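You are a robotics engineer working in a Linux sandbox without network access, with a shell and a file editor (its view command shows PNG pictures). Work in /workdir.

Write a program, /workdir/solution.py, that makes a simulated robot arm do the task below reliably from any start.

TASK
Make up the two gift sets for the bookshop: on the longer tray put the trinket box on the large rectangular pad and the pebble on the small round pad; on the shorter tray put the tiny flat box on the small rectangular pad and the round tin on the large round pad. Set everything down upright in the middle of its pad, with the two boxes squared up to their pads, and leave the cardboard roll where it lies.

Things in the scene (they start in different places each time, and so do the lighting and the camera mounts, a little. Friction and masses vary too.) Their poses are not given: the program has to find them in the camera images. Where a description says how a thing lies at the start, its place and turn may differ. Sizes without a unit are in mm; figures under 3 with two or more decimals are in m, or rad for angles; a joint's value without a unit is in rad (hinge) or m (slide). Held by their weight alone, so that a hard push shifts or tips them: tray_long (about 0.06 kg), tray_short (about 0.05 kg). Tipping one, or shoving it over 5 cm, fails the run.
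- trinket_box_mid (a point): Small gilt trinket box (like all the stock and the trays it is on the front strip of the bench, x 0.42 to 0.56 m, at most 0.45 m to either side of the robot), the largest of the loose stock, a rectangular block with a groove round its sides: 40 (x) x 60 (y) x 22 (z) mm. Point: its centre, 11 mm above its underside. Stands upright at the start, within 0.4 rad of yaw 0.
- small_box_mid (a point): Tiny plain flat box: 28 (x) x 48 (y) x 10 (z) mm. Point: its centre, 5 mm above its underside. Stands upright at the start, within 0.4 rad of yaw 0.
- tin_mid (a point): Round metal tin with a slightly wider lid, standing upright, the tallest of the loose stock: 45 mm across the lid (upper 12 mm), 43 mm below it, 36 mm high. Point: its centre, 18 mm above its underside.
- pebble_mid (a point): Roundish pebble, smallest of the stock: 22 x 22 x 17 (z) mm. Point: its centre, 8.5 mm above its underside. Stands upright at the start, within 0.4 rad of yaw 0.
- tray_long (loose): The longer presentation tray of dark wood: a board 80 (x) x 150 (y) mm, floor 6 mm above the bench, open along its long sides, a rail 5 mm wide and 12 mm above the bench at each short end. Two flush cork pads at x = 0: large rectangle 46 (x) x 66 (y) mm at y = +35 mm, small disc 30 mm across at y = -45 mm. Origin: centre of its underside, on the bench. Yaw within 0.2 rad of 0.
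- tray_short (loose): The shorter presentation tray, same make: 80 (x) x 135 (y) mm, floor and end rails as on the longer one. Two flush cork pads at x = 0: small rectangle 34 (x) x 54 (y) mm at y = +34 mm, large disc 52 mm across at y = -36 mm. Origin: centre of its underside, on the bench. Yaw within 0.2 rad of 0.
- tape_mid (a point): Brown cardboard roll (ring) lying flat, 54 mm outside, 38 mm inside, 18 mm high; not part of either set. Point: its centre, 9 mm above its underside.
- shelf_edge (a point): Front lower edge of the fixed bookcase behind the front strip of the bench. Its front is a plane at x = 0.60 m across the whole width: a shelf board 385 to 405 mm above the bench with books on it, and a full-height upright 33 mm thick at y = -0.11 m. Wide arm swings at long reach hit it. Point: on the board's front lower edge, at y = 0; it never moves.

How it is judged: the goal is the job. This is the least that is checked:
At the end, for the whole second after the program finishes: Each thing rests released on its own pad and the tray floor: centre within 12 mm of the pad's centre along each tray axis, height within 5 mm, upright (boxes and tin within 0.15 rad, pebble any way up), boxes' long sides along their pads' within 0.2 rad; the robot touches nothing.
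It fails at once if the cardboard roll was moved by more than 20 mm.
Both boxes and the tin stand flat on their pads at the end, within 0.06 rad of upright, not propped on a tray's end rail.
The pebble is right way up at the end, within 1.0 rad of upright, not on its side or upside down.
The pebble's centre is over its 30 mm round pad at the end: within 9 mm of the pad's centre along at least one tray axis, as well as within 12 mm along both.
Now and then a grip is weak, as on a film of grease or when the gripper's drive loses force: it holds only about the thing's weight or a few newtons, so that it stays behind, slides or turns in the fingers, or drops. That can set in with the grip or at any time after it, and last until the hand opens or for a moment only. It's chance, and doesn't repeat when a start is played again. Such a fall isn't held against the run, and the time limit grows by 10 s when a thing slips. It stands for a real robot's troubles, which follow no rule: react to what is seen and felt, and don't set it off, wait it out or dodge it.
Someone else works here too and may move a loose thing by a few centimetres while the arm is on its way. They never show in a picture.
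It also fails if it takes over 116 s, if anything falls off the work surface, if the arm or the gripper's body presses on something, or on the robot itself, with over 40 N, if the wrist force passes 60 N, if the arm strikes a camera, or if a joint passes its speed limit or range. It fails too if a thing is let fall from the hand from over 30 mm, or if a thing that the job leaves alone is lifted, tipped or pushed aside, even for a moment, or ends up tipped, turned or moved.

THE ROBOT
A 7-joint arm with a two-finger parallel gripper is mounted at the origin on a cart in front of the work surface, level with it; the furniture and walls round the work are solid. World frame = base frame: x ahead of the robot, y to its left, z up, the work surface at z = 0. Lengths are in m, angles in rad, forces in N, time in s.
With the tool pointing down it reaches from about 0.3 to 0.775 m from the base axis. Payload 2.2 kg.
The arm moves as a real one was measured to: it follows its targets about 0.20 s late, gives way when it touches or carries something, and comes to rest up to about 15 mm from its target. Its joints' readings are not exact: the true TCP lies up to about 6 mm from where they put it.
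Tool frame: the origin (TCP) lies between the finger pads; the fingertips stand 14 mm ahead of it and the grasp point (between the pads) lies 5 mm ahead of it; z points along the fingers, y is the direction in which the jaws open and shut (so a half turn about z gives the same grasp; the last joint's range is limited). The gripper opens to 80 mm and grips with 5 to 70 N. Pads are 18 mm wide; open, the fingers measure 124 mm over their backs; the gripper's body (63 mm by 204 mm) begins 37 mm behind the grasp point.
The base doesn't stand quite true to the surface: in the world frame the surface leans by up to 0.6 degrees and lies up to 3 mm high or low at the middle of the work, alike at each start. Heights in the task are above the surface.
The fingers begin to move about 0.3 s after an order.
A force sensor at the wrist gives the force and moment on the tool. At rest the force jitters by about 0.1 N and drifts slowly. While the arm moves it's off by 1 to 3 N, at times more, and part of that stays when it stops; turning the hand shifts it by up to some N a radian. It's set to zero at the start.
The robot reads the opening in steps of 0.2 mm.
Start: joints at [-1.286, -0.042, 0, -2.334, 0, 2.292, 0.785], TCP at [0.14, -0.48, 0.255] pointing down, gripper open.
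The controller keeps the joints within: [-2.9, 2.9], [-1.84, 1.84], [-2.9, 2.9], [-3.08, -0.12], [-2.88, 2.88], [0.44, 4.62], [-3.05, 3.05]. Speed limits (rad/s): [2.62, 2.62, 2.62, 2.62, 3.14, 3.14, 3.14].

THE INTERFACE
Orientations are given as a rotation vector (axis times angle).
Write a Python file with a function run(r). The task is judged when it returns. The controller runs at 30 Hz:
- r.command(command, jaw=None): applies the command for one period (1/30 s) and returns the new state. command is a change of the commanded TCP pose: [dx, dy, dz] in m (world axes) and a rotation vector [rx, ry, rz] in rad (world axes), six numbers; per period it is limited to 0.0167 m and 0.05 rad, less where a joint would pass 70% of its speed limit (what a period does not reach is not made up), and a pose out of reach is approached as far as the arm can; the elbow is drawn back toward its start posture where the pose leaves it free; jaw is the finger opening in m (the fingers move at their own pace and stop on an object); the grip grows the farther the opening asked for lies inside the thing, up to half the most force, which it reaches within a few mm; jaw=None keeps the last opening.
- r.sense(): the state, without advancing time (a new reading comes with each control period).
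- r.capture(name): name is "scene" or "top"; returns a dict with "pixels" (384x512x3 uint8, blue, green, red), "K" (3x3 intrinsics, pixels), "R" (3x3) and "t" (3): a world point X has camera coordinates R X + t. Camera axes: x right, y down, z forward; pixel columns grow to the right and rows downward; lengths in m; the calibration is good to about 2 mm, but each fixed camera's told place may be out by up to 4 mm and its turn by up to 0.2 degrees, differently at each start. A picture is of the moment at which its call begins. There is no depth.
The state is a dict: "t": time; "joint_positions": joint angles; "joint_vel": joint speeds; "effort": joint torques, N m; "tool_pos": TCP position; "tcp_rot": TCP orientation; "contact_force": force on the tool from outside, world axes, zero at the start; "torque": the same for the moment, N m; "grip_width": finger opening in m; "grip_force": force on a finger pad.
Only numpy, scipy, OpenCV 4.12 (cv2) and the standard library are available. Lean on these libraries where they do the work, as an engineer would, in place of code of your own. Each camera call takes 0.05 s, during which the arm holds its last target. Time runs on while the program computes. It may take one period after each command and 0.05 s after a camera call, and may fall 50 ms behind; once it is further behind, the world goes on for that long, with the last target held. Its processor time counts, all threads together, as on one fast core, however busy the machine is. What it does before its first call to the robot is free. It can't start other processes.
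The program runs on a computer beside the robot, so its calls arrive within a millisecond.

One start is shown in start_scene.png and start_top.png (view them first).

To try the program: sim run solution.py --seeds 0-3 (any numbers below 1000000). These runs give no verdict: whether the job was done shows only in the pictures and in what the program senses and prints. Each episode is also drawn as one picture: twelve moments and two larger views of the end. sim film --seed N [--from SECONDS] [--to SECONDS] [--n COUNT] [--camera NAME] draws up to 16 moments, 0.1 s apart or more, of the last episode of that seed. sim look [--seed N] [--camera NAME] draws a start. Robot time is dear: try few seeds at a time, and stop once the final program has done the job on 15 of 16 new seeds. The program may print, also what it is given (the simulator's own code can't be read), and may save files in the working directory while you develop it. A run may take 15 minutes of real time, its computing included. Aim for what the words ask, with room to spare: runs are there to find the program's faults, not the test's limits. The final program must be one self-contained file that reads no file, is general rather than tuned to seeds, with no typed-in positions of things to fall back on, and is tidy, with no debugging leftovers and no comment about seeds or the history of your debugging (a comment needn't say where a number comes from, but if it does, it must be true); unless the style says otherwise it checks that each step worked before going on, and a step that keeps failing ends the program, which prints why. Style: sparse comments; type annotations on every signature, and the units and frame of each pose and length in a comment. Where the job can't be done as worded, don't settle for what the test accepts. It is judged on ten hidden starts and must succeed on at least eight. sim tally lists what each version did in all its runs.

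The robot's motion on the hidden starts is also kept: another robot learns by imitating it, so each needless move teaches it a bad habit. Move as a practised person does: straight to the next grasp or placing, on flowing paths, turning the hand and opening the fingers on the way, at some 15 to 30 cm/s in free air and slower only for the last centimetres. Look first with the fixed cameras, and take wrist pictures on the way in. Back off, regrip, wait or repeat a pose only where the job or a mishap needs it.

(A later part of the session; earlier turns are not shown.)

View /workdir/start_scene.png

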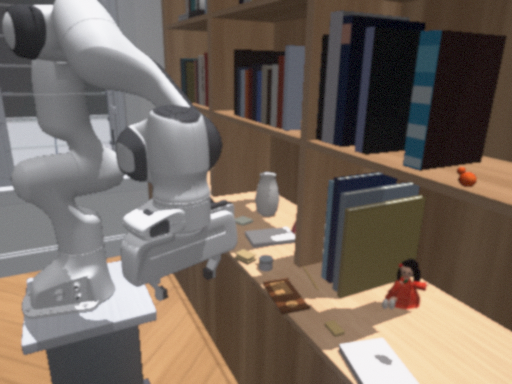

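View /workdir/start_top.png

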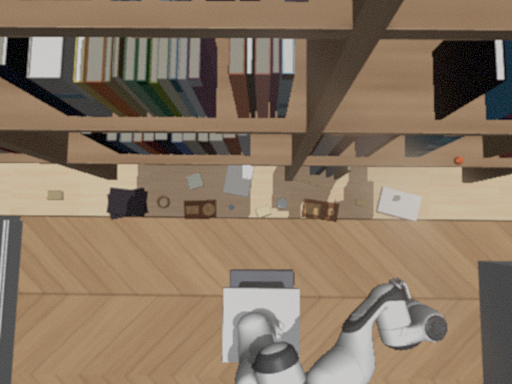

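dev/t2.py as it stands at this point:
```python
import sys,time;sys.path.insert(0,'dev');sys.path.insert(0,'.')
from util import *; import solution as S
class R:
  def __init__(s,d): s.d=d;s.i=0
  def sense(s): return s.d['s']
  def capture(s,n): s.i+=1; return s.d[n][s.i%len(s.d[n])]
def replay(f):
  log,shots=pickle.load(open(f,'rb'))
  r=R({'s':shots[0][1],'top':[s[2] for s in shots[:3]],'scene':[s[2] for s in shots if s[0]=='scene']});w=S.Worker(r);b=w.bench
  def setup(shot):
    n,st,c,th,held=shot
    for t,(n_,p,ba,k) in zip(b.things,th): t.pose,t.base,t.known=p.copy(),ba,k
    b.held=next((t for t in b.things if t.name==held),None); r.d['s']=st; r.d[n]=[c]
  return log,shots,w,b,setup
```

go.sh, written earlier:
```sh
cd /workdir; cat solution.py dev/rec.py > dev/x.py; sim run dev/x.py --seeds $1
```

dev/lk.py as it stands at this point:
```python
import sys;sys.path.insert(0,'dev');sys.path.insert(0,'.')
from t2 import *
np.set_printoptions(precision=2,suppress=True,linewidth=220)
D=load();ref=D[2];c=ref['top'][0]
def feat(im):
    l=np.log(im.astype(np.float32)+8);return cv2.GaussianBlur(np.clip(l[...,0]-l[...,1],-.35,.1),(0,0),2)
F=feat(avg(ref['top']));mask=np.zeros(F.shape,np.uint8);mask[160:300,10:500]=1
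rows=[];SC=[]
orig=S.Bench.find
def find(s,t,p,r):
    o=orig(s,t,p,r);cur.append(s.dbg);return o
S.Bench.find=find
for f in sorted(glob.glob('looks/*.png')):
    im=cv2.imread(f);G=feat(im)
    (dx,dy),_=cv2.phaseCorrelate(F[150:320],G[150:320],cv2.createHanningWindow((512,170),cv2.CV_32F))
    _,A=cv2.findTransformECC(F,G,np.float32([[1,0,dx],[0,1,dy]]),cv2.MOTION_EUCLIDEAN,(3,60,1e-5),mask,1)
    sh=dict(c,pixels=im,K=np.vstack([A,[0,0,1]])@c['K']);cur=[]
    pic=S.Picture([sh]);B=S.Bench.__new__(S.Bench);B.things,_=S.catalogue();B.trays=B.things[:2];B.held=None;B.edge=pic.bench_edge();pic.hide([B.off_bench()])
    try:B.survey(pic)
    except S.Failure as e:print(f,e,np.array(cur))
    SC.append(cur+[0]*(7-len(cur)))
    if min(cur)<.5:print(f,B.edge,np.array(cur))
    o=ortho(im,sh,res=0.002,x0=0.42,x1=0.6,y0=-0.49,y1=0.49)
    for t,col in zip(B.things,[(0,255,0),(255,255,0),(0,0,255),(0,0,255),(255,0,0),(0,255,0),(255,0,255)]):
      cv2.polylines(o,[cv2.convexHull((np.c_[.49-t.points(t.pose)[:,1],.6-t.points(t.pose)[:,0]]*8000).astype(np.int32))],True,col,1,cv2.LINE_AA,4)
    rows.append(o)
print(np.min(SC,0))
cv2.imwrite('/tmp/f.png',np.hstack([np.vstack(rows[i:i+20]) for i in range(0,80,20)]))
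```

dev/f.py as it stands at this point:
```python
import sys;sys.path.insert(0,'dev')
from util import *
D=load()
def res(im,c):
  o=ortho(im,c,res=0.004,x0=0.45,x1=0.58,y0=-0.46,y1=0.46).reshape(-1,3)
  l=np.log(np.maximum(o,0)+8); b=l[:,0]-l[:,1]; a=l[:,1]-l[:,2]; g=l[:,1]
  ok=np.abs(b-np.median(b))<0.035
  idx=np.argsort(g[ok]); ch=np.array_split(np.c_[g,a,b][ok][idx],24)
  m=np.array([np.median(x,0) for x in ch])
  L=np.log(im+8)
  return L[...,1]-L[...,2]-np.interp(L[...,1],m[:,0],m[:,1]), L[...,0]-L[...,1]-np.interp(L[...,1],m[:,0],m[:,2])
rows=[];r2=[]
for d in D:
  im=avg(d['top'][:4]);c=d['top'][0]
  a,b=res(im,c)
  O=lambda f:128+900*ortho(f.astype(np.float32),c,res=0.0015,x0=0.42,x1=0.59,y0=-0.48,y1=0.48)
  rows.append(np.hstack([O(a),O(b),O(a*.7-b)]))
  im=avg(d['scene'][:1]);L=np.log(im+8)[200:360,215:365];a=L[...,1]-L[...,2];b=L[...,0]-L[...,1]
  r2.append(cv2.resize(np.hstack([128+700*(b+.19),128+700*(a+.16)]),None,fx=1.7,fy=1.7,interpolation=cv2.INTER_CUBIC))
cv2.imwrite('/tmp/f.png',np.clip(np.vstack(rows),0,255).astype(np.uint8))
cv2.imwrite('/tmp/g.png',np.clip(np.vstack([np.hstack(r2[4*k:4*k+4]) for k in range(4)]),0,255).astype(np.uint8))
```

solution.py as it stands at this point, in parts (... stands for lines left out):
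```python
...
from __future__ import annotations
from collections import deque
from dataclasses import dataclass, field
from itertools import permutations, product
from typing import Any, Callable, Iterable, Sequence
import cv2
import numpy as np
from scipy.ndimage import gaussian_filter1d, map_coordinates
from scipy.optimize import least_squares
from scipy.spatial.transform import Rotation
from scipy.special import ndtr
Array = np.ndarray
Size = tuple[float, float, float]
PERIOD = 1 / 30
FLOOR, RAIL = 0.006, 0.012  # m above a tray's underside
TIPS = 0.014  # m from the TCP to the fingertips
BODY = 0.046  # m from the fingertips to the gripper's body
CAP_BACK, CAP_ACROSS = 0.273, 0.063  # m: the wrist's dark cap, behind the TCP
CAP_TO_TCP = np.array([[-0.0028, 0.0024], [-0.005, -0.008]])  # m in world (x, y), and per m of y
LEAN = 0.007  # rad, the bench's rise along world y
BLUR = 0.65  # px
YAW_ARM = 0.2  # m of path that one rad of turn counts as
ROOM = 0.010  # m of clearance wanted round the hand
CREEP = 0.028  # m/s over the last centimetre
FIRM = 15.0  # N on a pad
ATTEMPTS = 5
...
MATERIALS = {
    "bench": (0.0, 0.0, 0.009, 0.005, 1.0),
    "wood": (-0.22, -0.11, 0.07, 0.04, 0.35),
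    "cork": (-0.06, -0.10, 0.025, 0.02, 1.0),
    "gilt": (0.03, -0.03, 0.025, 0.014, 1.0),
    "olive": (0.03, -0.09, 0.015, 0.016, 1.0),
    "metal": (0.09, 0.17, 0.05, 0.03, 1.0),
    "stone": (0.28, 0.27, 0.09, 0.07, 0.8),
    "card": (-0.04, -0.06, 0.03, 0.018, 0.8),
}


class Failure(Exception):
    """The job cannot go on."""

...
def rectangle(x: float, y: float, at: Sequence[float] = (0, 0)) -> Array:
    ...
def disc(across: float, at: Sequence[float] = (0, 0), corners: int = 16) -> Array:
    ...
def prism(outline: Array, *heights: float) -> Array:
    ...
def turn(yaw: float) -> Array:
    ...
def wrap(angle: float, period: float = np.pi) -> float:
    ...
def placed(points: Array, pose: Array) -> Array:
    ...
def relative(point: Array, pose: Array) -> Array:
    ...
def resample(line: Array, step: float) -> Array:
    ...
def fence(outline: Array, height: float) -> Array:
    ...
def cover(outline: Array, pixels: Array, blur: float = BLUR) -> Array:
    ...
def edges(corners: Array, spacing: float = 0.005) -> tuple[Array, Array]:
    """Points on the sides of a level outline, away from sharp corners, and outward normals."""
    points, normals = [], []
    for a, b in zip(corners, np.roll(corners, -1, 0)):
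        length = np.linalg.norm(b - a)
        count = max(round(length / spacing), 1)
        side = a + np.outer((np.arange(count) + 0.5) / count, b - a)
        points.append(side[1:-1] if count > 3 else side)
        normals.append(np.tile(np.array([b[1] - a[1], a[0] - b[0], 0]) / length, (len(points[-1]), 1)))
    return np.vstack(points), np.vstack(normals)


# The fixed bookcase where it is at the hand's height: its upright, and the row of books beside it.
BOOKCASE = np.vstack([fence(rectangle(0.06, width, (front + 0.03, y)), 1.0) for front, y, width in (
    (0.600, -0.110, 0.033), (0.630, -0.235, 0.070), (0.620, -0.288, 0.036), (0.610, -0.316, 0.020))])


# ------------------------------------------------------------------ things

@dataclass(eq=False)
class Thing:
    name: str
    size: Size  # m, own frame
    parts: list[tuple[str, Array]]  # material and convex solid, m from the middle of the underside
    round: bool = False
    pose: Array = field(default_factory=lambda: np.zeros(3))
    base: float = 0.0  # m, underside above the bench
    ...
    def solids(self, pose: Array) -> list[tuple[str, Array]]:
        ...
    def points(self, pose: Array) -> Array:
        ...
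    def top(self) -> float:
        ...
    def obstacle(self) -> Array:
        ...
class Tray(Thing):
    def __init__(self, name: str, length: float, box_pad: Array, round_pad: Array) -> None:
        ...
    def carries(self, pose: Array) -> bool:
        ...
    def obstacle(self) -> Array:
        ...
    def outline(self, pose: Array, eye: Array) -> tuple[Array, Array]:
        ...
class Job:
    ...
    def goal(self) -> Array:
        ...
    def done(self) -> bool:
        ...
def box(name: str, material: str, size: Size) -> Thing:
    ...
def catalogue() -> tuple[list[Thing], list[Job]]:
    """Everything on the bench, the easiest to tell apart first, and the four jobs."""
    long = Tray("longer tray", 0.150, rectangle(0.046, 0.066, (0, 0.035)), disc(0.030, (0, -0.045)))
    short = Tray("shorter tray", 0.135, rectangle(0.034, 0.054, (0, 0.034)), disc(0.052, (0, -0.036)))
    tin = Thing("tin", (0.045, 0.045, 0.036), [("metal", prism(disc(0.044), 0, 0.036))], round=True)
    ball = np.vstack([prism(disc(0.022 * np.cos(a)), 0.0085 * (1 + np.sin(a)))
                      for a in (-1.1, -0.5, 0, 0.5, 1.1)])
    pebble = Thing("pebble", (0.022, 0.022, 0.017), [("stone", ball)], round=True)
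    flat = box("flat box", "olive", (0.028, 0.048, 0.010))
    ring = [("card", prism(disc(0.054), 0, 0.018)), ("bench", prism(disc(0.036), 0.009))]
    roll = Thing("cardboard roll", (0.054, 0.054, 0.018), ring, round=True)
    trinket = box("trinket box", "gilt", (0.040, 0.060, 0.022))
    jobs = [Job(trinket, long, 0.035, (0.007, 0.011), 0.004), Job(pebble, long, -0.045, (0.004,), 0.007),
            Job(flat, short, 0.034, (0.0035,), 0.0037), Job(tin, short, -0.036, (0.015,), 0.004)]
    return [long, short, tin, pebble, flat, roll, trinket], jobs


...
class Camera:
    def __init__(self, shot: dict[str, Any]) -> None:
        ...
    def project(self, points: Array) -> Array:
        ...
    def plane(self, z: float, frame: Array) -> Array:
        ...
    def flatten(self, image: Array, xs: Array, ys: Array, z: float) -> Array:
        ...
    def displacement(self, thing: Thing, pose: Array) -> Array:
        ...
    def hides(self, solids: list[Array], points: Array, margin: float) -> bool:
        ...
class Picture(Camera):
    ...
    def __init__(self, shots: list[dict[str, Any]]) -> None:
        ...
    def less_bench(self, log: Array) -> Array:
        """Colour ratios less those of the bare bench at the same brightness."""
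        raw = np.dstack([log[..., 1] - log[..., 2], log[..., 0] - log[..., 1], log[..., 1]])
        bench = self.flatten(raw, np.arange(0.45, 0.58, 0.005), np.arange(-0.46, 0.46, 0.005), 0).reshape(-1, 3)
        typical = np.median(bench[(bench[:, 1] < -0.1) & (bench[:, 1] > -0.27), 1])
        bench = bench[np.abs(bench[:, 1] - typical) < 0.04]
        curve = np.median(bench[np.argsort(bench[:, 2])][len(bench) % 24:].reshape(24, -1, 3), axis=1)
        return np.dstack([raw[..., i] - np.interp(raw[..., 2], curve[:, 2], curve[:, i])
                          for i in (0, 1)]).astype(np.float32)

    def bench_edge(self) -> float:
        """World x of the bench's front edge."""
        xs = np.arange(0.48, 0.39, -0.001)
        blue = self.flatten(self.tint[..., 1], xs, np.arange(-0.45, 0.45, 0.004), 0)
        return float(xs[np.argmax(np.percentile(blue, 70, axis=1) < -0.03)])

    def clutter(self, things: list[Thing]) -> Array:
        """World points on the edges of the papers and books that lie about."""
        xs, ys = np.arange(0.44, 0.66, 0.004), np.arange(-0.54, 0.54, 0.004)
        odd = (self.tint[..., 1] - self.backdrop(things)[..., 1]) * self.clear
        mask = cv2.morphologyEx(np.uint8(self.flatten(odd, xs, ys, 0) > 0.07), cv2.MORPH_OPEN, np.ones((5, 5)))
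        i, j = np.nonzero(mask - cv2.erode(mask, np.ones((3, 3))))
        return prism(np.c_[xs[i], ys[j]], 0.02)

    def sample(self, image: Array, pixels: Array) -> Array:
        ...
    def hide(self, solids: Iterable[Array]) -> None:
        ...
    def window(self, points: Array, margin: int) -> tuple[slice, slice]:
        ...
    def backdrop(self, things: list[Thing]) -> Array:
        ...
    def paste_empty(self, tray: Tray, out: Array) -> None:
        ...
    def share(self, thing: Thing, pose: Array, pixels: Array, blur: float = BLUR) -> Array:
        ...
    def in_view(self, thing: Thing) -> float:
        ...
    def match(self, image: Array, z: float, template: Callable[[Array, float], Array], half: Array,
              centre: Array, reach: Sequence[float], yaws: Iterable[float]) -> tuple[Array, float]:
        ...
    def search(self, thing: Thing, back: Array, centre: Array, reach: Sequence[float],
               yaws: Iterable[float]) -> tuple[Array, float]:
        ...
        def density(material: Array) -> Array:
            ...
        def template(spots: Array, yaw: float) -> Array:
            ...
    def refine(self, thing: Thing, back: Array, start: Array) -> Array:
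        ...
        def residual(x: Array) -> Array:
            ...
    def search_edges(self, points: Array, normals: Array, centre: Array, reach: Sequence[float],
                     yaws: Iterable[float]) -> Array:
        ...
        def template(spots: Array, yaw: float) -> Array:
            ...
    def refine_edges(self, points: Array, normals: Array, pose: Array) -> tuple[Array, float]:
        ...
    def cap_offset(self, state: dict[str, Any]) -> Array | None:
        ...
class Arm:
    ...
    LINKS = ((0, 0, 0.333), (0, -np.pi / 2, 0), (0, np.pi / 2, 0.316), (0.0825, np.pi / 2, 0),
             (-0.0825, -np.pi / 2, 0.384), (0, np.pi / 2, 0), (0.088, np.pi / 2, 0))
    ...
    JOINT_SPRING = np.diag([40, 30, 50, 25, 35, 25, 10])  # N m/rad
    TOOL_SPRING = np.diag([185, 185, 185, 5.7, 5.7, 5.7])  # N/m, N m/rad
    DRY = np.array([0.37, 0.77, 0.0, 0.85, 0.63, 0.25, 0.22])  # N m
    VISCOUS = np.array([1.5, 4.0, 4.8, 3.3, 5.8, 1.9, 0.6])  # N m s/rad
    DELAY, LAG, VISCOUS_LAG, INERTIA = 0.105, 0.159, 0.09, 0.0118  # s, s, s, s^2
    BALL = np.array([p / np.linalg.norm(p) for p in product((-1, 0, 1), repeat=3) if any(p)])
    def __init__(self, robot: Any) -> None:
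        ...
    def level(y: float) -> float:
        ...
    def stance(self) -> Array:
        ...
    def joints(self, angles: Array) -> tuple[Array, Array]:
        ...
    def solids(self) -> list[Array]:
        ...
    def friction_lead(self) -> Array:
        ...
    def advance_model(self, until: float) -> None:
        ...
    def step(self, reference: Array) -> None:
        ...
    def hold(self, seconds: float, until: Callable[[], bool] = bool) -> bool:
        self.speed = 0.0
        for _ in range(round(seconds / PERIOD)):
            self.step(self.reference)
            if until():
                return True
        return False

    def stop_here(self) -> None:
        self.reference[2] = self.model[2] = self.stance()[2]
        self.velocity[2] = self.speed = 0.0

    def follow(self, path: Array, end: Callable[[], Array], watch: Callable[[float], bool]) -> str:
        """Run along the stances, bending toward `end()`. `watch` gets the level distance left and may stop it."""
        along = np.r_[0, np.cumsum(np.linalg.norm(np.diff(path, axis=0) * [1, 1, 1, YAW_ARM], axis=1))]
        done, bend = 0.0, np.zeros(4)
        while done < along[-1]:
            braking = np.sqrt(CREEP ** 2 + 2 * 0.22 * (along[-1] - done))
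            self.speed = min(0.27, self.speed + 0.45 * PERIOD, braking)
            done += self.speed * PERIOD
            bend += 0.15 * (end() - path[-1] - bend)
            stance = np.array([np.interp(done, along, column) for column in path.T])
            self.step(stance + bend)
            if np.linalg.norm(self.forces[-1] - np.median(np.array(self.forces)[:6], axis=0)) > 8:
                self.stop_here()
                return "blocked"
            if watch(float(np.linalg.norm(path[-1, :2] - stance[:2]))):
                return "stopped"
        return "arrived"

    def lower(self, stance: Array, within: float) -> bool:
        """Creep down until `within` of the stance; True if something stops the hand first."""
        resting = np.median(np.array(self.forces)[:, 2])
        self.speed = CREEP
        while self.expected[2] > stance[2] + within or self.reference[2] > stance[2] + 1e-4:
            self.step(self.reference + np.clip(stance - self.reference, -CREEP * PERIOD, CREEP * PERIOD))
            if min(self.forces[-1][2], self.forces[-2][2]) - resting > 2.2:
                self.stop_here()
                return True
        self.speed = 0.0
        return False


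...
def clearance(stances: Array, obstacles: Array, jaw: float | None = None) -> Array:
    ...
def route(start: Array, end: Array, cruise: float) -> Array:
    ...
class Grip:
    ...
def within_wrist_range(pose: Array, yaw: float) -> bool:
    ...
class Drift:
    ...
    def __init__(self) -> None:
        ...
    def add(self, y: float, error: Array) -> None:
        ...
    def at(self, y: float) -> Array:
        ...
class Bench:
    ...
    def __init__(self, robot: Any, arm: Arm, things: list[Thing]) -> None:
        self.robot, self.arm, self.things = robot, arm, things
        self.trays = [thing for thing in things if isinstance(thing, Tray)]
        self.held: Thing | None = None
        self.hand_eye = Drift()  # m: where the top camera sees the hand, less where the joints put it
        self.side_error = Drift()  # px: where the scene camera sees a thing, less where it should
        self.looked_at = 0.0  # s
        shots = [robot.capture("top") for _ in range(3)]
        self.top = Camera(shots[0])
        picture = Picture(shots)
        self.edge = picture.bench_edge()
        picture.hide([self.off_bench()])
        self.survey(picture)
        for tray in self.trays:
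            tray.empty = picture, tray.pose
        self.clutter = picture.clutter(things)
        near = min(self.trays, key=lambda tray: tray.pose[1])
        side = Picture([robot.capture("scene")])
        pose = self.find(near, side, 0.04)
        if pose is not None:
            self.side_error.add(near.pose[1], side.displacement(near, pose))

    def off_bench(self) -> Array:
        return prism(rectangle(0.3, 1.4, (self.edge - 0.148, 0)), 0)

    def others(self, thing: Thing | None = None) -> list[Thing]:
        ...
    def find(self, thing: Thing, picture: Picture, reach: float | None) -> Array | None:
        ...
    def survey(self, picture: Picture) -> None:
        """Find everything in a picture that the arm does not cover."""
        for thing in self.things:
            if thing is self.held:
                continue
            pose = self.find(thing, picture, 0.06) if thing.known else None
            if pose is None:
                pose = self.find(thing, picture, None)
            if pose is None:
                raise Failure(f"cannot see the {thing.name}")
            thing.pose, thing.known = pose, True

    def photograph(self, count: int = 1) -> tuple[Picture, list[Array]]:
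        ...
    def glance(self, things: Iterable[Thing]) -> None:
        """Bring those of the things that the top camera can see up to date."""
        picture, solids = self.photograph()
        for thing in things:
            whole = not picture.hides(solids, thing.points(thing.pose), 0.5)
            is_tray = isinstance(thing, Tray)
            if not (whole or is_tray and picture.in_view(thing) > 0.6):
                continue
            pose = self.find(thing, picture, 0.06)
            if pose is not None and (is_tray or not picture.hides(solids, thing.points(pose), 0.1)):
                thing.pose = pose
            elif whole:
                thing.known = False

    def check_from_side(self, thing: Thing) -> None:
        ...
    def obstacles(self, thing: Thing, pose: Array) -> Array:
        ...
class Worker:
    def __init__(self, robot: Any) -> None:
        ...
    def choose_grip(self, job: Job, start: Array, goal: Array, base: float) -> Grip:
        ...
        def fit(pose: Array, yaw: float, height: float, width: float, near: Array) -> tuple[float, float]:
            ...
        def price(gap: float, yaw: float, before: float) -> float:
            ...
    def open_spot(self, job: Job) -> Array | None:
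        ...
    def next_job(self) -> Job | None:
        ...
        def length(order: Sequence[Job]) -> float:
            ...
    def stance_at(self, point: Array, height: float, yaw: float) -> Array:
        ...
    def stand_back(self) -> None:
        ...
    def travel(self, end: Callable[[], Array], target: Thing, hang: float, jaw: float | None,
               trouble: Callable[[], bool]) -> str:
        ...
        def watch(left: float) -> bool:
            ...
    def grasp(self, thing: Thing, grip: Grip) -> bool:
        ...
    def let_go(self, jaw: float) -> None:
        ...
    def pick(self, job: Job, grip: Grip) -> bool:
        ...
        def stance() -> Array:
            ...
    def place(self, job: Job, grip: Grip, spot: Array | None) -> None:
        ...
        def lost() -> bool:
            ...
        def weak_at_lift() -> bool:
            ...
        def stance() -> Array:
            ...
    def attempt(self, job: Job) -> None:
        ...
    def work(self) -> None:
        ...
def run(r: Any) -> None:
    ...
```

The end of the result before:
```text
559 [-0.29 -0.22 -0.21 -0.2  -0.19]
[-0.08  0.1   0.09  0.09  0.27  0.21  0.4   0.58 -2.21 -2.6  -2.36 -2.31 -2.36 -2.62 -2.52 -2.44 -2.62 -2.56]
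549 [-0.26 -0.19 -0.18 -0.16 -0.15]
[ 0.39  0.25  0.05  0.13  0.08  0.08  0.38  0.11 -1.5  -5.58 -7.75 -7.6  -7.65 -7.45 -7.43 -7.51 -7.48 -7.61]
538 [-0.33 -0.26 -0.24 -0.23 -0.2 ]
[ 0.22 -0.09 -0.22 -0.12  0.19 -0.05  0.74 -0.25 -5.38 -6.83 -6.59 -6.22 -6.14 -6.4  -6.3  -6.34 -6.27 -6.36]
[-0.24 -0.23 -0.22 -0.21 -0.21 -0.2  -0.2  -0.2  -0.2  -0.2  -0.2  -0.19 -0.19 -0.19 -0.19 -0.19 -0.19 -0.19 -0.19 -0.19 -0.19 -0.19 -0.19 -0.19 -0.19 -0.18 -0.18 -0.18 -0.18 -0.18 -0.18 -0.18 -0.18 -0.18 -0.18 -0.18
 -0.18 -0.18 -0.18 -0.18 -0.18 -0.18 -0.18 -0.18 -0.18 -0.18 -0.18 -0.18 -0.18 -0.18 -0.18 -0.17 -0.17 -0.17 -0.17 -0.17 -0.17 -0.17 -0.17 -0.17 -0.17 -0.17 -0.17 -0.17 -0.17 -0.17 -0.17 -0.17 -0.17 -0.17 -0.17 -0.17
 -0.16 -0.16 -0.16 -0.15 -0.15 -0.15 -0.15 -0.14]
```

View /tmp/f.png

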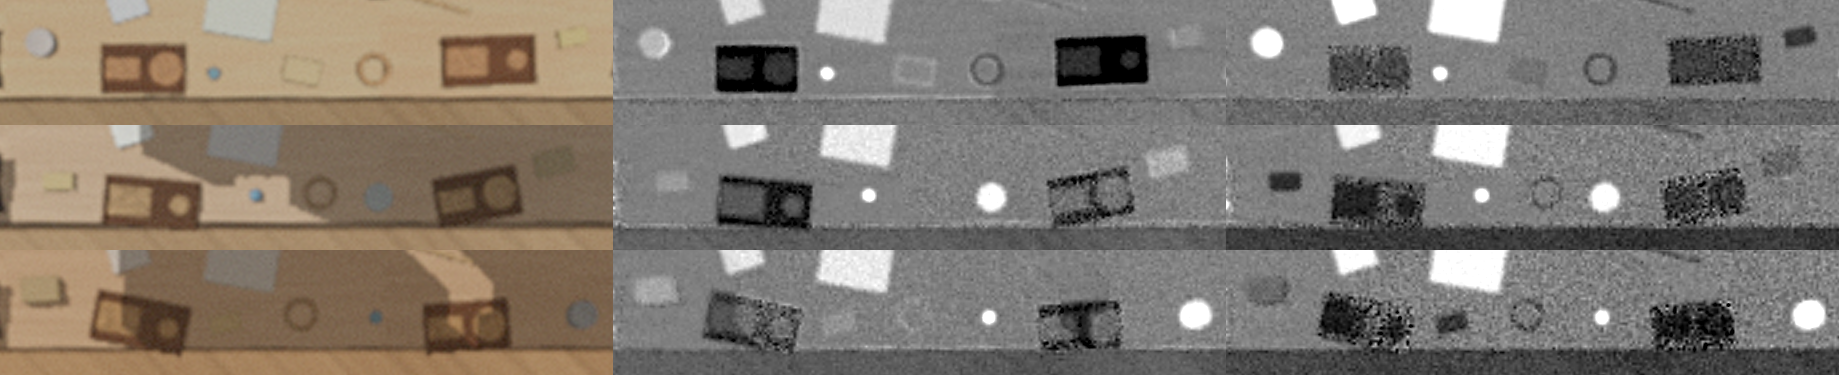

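```bash
cd /workdir; python3 - <<'E'
s=open('/workdir/solution.py').read()
def rep(a,b):
    global s
    assert a in s,a
    s=s.replace(a,b)
def between(a,b,new):
    global s
    i=s.index(a);j=s.index(b,i);s=s[:i]+new+s[j:]
between("        typical = np.median","        curve =","""        bench = bench[(bench[:, 0] > -0.25) & (bench[:, 1] < -0.08)]  # neither the trays nor anything grey
        bench = bench[np.abs(bench[:, 1] - np.median(bench[:, 1])) < 0.04]
""")
between("    def bench_edge","    def clutter",'''    def bench_edge(self) -> float:
        """World x of the bench's front edge, just behind the dark line that its front face makes."""
        xs = np.arange(0.40, 0.48, 0.001)
        profile = np.median(self.flatten(self.light, xs, np.arange(-0.45, 0.45, 0.004), 0), axis=1)
        return float(xs[np.argmax(gaussian_filter1d(profile, 2, order=2))]) + 0.002

''')
rep('"card": (-0.04, -0.06, 0.03, 0.018, 0.8)','"card": (-0.035, -0.055, 0.03, 0.02, 0.8)')
open('/workdir/solution.py','w').write(s)
E
sed -i 's/    SC.append(cur/    E.append(B.edge);SC.append(cur/; s/^rows=\[\];SC=\[\]/rows=[];SC=[];E=[]/; s/^print(np.min(SC,0))/print(np.min(SC,0),np.percentile(E,[0,50,100])*1e3)/' dev/lk.py; python3 dev/lk.py; python3 - <<'E'
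import sys;sys.path.insert(0,'/workdir/dev');sys.path.insert(0,'/workdir')
from t2 import *
np.set_printoptions(precision=1,suppress=True,linewidth=220)
orig=S.Bench.find
def find(s,t,p,r):
    o=orig(s,t,p,r);cur.append(s.dbg*100);return o
S.Bench.find=find
for d in load():
  cur=[];B=S.Worker(R(d)).bench;pic=S.Picture(d['top']);b=pic.backdrop([]) ;
  for t in B.trays:t.empty=None
  b=pic.backdrop(B.things)
  print(round(B.edge,3),np.array(cur),'| wood',np.median(pic.tint[b[...,4]<.36],0)*100,'cork',np.median(pic.tint[(np.abs(b[...,:2]-[-.06,-.1]).max(2)<.002)],0)*100)
E
```

```text
looks/549.png 0.44000000000000006 [0.76 0.86 0.88 0.66 0.88 0.29 0.84]
looks/559.png 0.44300000000000006 [1.   0.91 0.91 0.65 0.88 0.81 0.49]
[0.65 0.68 0.84 0.55 0.84 0.29 0.49] [440. 444. 448.]
0.444 [72.8 80.4 86.1 68.  91.1 88.6 87.2 79.4] | wood [-19.1  -7.9] cork [ -6.4 -10.5]
0.448 [85.3 99.3 88.  69.5 89.6 87.1 88.6 96.4] | wood [-21.2 -12.5] cork [-4.4 -8.9]
0.445 [76.5 73.9 90.7 67.7 87.2 83.8 83.7 63.2] | wood [-22.5 -11. ] cork [-7.1 -8.3]
0.448 [75.7 84.8 89.4 68.3 89.6 87.8 81.9 89.1] | wood [-23.2 -12.3] cork [ -6.  -10.7]
0.442 [73.5 90.6 89.9 62.9 87.  89.1 82.7 57.4] | wood [-30.9 -13.4] cork [ -7.  -10.1]
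0.441 [90.4 82.6 90.5 67.6 87.4 86.2 85.7 76.1] | wood [-24.7 -12.2] cork [ -7.9 -10.5]
0.446 [78.7 94.9 90.3 64.  90.2 85.8 88.5 71. ] | wood [-12.2  -7.4] cork [ -3.  -11.8]
0.448 [75.7 83.3 89.5 72.3 90.4 88.5 88.5 63.2] | wood [-24.2 -13.4] cork [-4.4 -9.1]
0.441 [77.9 99.3 91.2 64.2 89.6 80.8 71.9 74.6] | wood [-34.7 -11.7] cork [-8.3 -9.3]
0.448 [89.  92.8 89.  73.9 87.7 89.  89.3 89.7] | wood [-24.6 -10.1] cork [ -5.2 -11.1]
0.445 [92.6 81.2 91.4 68.1 88.3 85.4 84.  92.8] | wood [-16.1  -6.3] cork [ -2.6 -11.3]
0.438 [68.4 72.5 89.1 71.4 88.5 85.6 84.2 65.9] | wood [-20.2 -12.4] cork [ -5.1 -10.9]
0.445 [75.  77.5 87.4 67.4 86.4 85.6 87.1 56.6] | wood [-21.5 -14.2] cork [-7.1 -7.8]
0.449 [75.7 90.6 87.8 72.3 88.7 84.3 87.9 80.1] | wood [-18.3  -8.8] cork [-4.2 -9.7]
0.441 [86.8 92.8 88.7 69.  89.1 84.9 84.4 92.6] | wood [-20.7 -14.3] cork [ -4.5 -11.3]
0.442 [86.  81.2 86.4 57.3 86.2 87.3 52.2 86.2] | wood [-22.4  -8.5] cork [-10.3  -7.9]
```

```bash
cd /workdir; python3 - <<'E'
s=open('/workdir/solution.py').read()
def rep(a,b):
    global s
    assert a in s,a
    s=s.replace(a,b)
rep("        for tray in self.trays:\n            tray.empty = picture, tray.pose\n","")
rep("""            if pose is None:
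                raise Failure(f"cannot see the {thing.name}")
            thing.pose, thing.known = pose, True
""","""            if pose is not None:
                thing.pose, thing.known = pose, True
            elif thing.needed or not thing.known:
                raise Failure(f"cannot see the {thing.name}")
            if isinstance(thing, Tray) and thing.empty is None:
                thing.empty = picture, thing.pose
""")
rep("            elif whole:\n","            elif whole and thing.needed:\n")
rep("    round: bool = False\n","    round: bool = False\n    needed: bool = True  # False for a thing that is only to be avoided\n")
rep("ring, round=True)","ring, round=True, needed=False)")
rep("""        self.reference[2] = self.model[2] = self.stance()[2]
        self.velocity[2] = self.speed = 0.0""","""        self.reference[axes] = self.model[axes] = self.stance()[axes]
        self.velocity[axes] = self.speed = 0.0""")
rep("    def stop_here(self) -> None:\n","    def stop_here(self, axes: slice) -> None:\n        \"\"\"Draw the reference back to where the hand is, so that it stops pressing.\"\"\"\n")
rep("""self.stop_here()
                return "blocked\"""","""self.stop_here(slice(4))
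                return "blocked\"""")
rep("self.stop_here()","self.stop_here(slice(2, 3))")
rep("< 2.75","< 2.65")
open('/workdir/solution.py','w').write(s)
E
python3 dev/lk.py; python3 -c "
import cv2;a=cv2.imread('/tmp/f.png');cv2.imwrite('/tmp/g.png',cv2.resize(a[810:900,980:1470],None,fx=3,fy=3))"
mv logs/* old/; bash dev/go.sh 18-25 | grep -v 'DBG side [a-z]* [a-z]* *\[-\? \?0\.. *-\?0\.\|DBG side [a-z]* \[-\? \?0\.. *-\?0\.\|expect\|drawn'
```

View /tmp/g.png

```text
looks/549.png 0.44000000000000006 [0.76 0.86 0.88 0.66 0.88 0.29 0.84]
looks/559.png 0.44300000000000006 [1.   0.91 0.91 0.65 0.88 0.81 0.49]
[0.65 0.68 0.84 0.55 0.84 0.29 0.49] [440. 444. 448.]
seed 18: ran (34.72 s, 0.33 s of it while the program computed)
  peaks (forces smoothed over 0.04 s; joint_speed as a share of its limit): {'wrist_N': 5.88, 'joint_speed': 0.39}; upsets: ['trinket_box was moved 35 mm at 16.8 s']
  printed:
    DBG side pebble [0.5 1.3] 0.88
    DBG 4.9 pick pebble [ 0.4929 -0.3923  0.    ] yaw 1.31 gap 0.011 err [-0.8  0.2 -1.  -5.6] w 0.0194 f 35.0
    DBG 7.0 place pebble arrived err [-0.9 -0.6 -0.  15. ] off [-2.7  7.6] inhand -0.0
    DBG 10.6 pick flat box [ 0.5123 -0.106   0.0335] yaw 0.04 gap 0.006 err [-0.8 -1.3 -0.2 13.9] w 0.0476 f 35.0
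    DBG side shorter tray [-1.2 -0.9] 0.75
    DBG 12.4 place flat box arrived err [-0.3 -0.6 -0.4  3.2] off [-3.3  4.8] inhand 0.8
    DBG side hidden flat box
    DBG 16.0 pick flat box [ 0.4727 -0.107  -0.0077] yaw 1.56 gap 0.018 err [-0.6  0.4 -0.2 -5.2] w 0.0276 f 35.0
    DBG 19.3 place flat box arrived err [2.2 0.  3.4 8.8] off [-2.8  0.9] inhand -0.4
    DBG 22.3 pick tin [0.4744 0.4053 0.    ] yaw 1.57 gap 0.021 err [-0.3 -0.9  0.6  8.1] w 0.0441 f 35.0
    DBG 24.8 place tin arrived err [0.3 0.5 0.5 3.3] off [-2.9  1.3] inhand 0.9
    DBG 27.5 pick trinket box [0.4998 0.1637 0.2623] yaw 1.83 gap 0.007 err [-0.7  0.4  0.  -8.8] w 0.0394 f 34.9
    DBG 30.9 place trinket box arrived err [0.4 0.  0.3 0.1] off [-2.9  6.3] inhand -0.6
    DBG stand back 31.3583 []
    DBG final trinket box [-0.5 -0.6] 0.019
    DBG final pebble [-2.  -1.1] 0.176
    DBG final flat box [ 2.  -1.4] 0.019
    DBG final tin [1.2 0.9] -0.013
    both gift sets are made up
    log 017ebcb8
seed 19: ran (30.32 s, 0.39 s of it while the program computed)
  peaks (forces smoothed over 0.04 s; joint_speed as a share of its limit): {'wrist_N': 3.69, 'joint_speed': 0.29}
  printed:
    DBG side pebble [0.2 1.2] 0.64
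    DBG 4.9 pick pebble [ 0.5038 -0.4328  0.    ] yaw 1.31 gap 0.012 err [-0.6  0.6 -0.9 -6.2] w 0.0196 f 35.1
    DBG 7.2 place pebble arrived err [-0.7 -0.7 -0.2 15.1] off [-2.   7.7] inhand -0.4
    DBG 11.0 pick tin [ 0.5289 -0.0817  0.    ] yaw 2.09 gap 0.015 err [-0.5 -0.5  0.6 -6.4] w 0.0441 f 35.4
    DBG 14.1 place tin arrived err [-0.3  2.7 -0.6 18.7] off [-2.7  2.2] inhand 0.2
    DBG 17.0 pick trinket box [0.4877 0.1266 0.0196] yaw 1.59 gap 0.012 err [-0.3 -0.6  0.1  4.8] w 0.0396 f 35.0
    DBG 20.1 place trinket box arrived err [0.7 0.6 0.4 3. ] off [-2.4  6.3] inhand 0.6
    DBG 23.6 pick flat box [ 0.4755  0.0423 -0.0785] yaw 1.44 gap 0.018 err [-0.7  1.  -0.3  0.1] w 0.0276 f 35.0
    DBG 26.5 place flat box arrived err [ 0.2  0.3 -0.2  0.8] off [-2.5  2. ] inhand -0.9
    DBG stand back 26.9583 []
    DBG final trinket box [ 0.2 -0.4] -0.006
    DBG final pebble [-1.1 -2.5] 0.182
    DBG final flat box [ 0.2 -1.5] 0.006
    DBG final tin [1.1 2.6] -0.005
    both gift sets are made up
    log 00dd6d81
seed 20: ran (39.78 s, 0.41 s of it while the program computed)
  peaks (forces smoothed over 0.04 s; joint_speed as a share of its limit): {'wrist_N': 4.64, 'joint_speed': 0.42}; upsets: ['trinket_box was moved 26 mm at 5.8 s']
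  printed:
    DBG side tin [-1.1 -1.2] 0.52
    DBG 5.0 pick tin [ 0.5205 -0.4404  0.    ] yaw 1.57 gap 0.040 err [-0.8  0.7 -1.2 -6.6] w 0.0439 f 35.1
    DBG 9.3 place tin arrived err [ 1.7 -0.6 -0.2  7.3] off [-5.3 -6.2] inhand -0.7
    DBG 12.7 pick flat box [0.539  0.3879 0.1426] yaw 1.74 gap 0.018 err [ 0.9 -0.8  0.2 -1.5] w 0.0276 f 35.0
    the grip on the flat box gave way
    the flat box slipped out of the fingers
    DBG stand back 13.7167 ['flat box']
    DBG 18.8 pick flat box [0.5372 0.3896 0.1573] yaw 1.73 gap 0.018 err [-0.3 -0.7  0.6  4.2] w 0.0276 f 35.0
    DBG 21.1 place flat box arrived err [-0.5 -0.2 -0.5  5.3] off [-5.1 -6.3] inhand 0.6
    DBG 24.7 pick pebble [0.473  0.0652 0.    ] yaw 1.57 gap 0.014 err [-0.5 -0.6  0.   1.5] w 0.0194 f 35.0
    DBG 28.0 place pebble arrived err [0.4 0.5 0.1 0.3] off [-4.2 -2.8] inhand 0.7
    DBG 32.0 pick trinket box [ 0.4936 -0.1177 -0.1569] yaw -0.16 gap 0.013 err [-0.8  0.4 -0.3  7.3] w 0.0596 f 35.0
    the grip on the trinket box gave way
    DBG 36.1 place trinket box arrived err [  0.8   0.6   1.8 -15.1] off [-5.  -3.3] inhand 0.9
    DBG stand back 36.4583 []
    DBG final trinket box [ 0.5 -0.7] -0.069
    DBG final pebble [-1.6  1.7] -0.028
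    DBG final flat box [-0.5 -2. ] -0.035
    DBG final tin [-0.5  0.5] -0.223
    both gift sets are made up
    log 008086da
seed 21: ran (29.63 s, 0.37 s of it while the program computed)
  peaks (forces smoothed over 0.04 s; joint_speed as a share of its limit): {'wrist_N': 3.81, 'joint_speed': 0.28}
  printed:
    DBG 5.0 pick tin [ 0.52   -0.3886  0.    ] yaw 1.57 gap 0.031 err [-0.5  0.4 -1.  -6.1] w 0.0441 f 35.3
    DBG 7.3 place tin arrived err [-0.2 -0.8 -0.3 15.8] off [-1.2  5.4] inhand -0.4
    DBG 11.5 pick pebble [0.4808 0.1291 0.    ] yaw 1.57 gap 0.011 err [0.3 0.2 0.3 7.2] w 0.0194 f 35.0
    DBG 13.6 place pebble arrived err [ 1.1 -0.3 -0.1 17.1] off [-1.2  2.2] inhand -0.2
    DBG 17.1 pick trinket box [0.4986 0.4241 0.3086] yaw 1.90 gap 0.021 err [ 1.1 -0.2  0.3 -8.7] w 0.0396 f 35.0
    DBG 19.5 place trinket box arrived err [ 0.3  0.   0.6 18.5] off [-0.8  2.4] inhand 0.6
    DBG 22.9 pick flat box [ 0.49    0.0636 -0.0333] yaw 1.55 gap 0.010 err [-0.4  0.3 -0.3 -8.6] w 0.0278 f 34.4
    DBG 25.8 place flat box arrived err [-0.5 -0.2  0.2  0.1] off [-1.7  4.6] inhand -0.3
    DBG stand back 26.2417 []
    DBG final trinket box [ 0.6 -0.8] 0.009
    DBG final pebble [ 1.7 -0.6] 0.177
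    DBG final flat box [-1.2 -0.1] 0.041
    DBG final tin [-0.2  0.1] 0.167
    both gift sets are made up
    log 011fc9bc
seed 22: ran (30.64 s, 0.38 s of it while the program computed)
  peaks (forces smoothed over 0.04 s; joint_speed as a share of its limit): {'wrist_N': 4.88, 'joint_speed': 0.25}
  printed:
    DBG 5.0 pick flat box [ 0.4917 -0.388  -0.0419] yaw 1.52 gap 0.018 err [-0.8  0.1 -1.1 -5.7] w 0.0276 f 35.0
    DBG 9.3 place flat box arrived err [ 1.6 -0.3  0.  10.2] off [-4.  -3.2] inhand -0.1
    DBG 12.6 pick tin [0.4776 0.0842 0.    ] yaw 1.57 gap 0.015 err [-0.3 -0.2 -0.3  4. ] w 0.0439 f 35.0
    DBG 14.8 place tin arrived err [-0.2  1.1  0.   5.3] off [-4.6 -3.1] inhand 0.2
    DBG 18.4 pick pebble [0.53   0.0074 0.    ] yaw 1.57 gap 0.013 err [-0.8 -0.5  0.5  1.7] w 0.0194 f 35.0
    DBG 21.4 place pebble arrived err [ 0.3  0.6 -0.6  3. ] off [-5.6  0.2] inhand 0.5
    DBG 24.6 pick trinket box [ 0.48   -0.0909 -0.0599] yaw 1.51 gap 0.018 err [-0.8  0.2 -0.1 -3.2] w 0.0396 f 35.0
    DBG 26.9 place trinket box arrived err [ -0.1  -0.8   0.1 -13.4] off [-5.8 -0.3] inhand -0.2
    DBG stand back 27.3 []
    DBG final trinket box [-1.2 -0.7] -0.029
    DBG final pebble [-0.1  3.7] -0.053
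    DBG final flat box [ 1. -3.] 0.001
    DBG final tin [1.1 2.9] -0.124
    both gift sets are made up
    log 0002c37f
seed 23: ran (34.83 s, 0.42 s of it while the program computed)
  peaks (forces smoothed over 0.04 s; joint_speed as a share of its limit): {'wrist_N': 3.79, 'joint_speed': 0.36}; upsets: ['trinket_box was moved 27 mm at 6.1 s']
  printed:
    DBG 5.0 pick tin [ 0.4697 -0.4005  0.    ] yaw 1.57 gap 0.024 err [-0.7 -0.1 -0.7 -5.5] w 0.0439 f 35.0
    DBG 7.2 place tin arrived err [-0.  -1.3  0.3 15.1] off [-4.2  0.4] inhand 0.1
    DBG 11.0 pick flat box [ 0.5423 -0.1268 -0.0892] yaw 3.05 gap 0.010 err [ 0.4 -1.  -0.  -5.5] w 0.0476 f 35.0
    DBG 12.9 place flat box arrived err [-0.4  0.4 -0.7 -6. ] off [-3.3 -1.3] inhand 0.5
    DBG side hidden flat box
    DBG 16.5 pick flat box [ 0.4856 -0.1164 -0.006 ] yaw 1.56 gap 0.012 err [-1.3  0.5  0.   7.2] w 0.0276 f 35.0
    DBG 18.8 place flat box arrived err [-0.2 -0.2  0.1  1.3] off [-4.  -0.5] inhand -0.4
    DBG 22.4 pick trinket box [ 0.5458 -0.0179 -0.395 ] yaw 1.18 gap 0.007 err [-0.1 -0.4  0.7  0.2] w 0.0396 f 34.8
    DBG 25.4 place trinket box arrived err [ 1.  -1.3 -0.8 -3.4] off [-2.  -4.7] inhand 0.4
    DBG 28.8 pick pebble [0.4889 0.0981 0.    ] yaw 1.57 gap 0.011 err [-0.6  0.2 -0.1  3.8] w 0.0196 f 35.1
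    DBG 31.0 place pebble arrived err [ 0.4 -0.3 -0.3 20.8] off [-2.5 -4.3] inhand -0.2
    DBG stand back 31.4917 []
    DBG final trinket box [ 1.3 -2.4] 0.016
    DBG final pebble [1.7 1.1] 0.174
    DBG final flat box [-0.9 -1.1] -0.041
    DBG final tin [0.1 0.2] 0.114
    both gift sets are made up
    log 0208a4ad
seed 24: ran (36.39 s, 0.31 s of it while the program computed)
  peaks (forces smoothed over 0.04 s; joint_speed as a share of its limit): {'wrist_N': 5.55, 'joint_speed': 0.34}; upsets: ['trinket_box was moved 35 mm at 6.7 s']
  printed:
    DBG 5.0 pick tin [ 0.516  -0.4178  0.    ] yaw 1.57 gap 0.040 err [-1.1  0.5 -1.2 -6.4] w 0.0439 f 35.1
    DBG 9.0 place tin arrived err [-0.  -7.2  4.   4.8] off [-7.7  3.7] inhand -0.5
    DBG 11.4 pick tin [0.4709 0.2157 0.    ] yaw 1.57 gap 0.033 err [-2.3 -0.4 -0.1 -4.2] w 0.0441 f 35.4
    DBG 12.9 place tin arrived err [-0.5 -1.2 -0.   3.2] off [-7.9  3.5] inhand 0.4
    DBG 16.5 pick flat box [ 0.5054  0.4401 -0.5283] yaw 1.07 gap 0.018 err [ 0.2  0.4  0.4 15.8] w 0.0276 f 35.0
    DBG 19.0 place flat box arrived err [ -0.7   1.2   0.5 -17.4] off [-7.6  3. ] inhand -0.5
    DBG 22.8 pick trinket box [0.4814 0.0806 0.38  ] yaw 0.38 gap 0.031 err [-0.9 -0.2 -0.3 10.2] w 0.0594 f 34.9
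    DBG 25.6 place trinket box arrived err [1.1 1.2 5.6 4.2] off [-7.3  7.7] inhand 0.9
    DBG 29.6 pick pebble [ 0.4752 -0.0346  0.    ] yaw 1.57 gap 0.006 err [-0.6 -0.5 -0.4 -5.3] w 0.0194 f 35.0
    DBG 32.5 place pebble arrived err [-0.3 -0.5  0.2  5.1] off [-7.1  8.6] inhand 0.4
    DBG stand back 32.975 []
    DBG final trinket box [ 0.2 -0.1] 0.019
    DBG final pebble [-1.1  1.7] -0.001
    DBG final flat box [-2.5 -0.3] 0.028
    DBG final tin [-0.6  4.1] 0.169
    both gift sets are made up
    log 013f5ea8
seed 25: ran (33.6 s, 0.35 s of it while the program computed)
  peaks (forces smoothed over 0.04 s; joint_speed as a share of its limit): {'wrist_N': 4.07, 'joint_speed': 0.39}
  printed:
    DBG 5.0 pick pebble [ 0.4824 -0.4495  0.    ] yaw 1.57 gap 0.013 err [-1.3  0.8 -1.  -6.2] w 0.0196 f 35.1
    DBG 9.1 place pebble arrived err [ 0.6 -1.7 -0.2  9.9] off [-7.8 -3.1] inhand -0.8
    DBG 12.1 pick flat box [0.4846 0.0729 0.1277] yaw 1.69 gap 0.007 err [-0.4 -0.7 -0.  -3.1] w 0.0276 f 35.0
    DBG 15.0 place flat box arrived err [-0.5 -0.4 -0.   1.8] off [-6.6  1. ] inhand 0.6
    DBG 18.7 pick trinket box [ 0.5333 -0.0448 -0.1973] yaw 2.94 gap 0.018 err [-0.9 -0.7 -0.2 -6. ] w 0.0596 f 32.2
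    DBG 21.7 place trinket box arrived err [ 0.4 -0.3 -1.   3.2] off [-7.7 -3.9] inhand -0.7
    DBG 25.4 pick tin [0.5047 0.3826 0.    ] yaw 1.57 gap 0.052 err [-1.6 -0.  -0.2  7.4] w 0.0441 f 35.3
    DBG 29.9 place tin arrived err [ 0.5 -0.2  0.6 -7.2] off [-6.4  1.5] inhand 0.1
    DBG stand back 30.3083 []
    DBG final trinket box [ 1.8 -2.9] 0.016
    DBG final pebble [ 0.6 -3.1] 0.07
    DBG final flat box [-1.4  0.8] -0.036
    DBG final tin [ 0.4 -0. ] -0.121
    both gift sets are made up
    log 017f0b87
8 run
```

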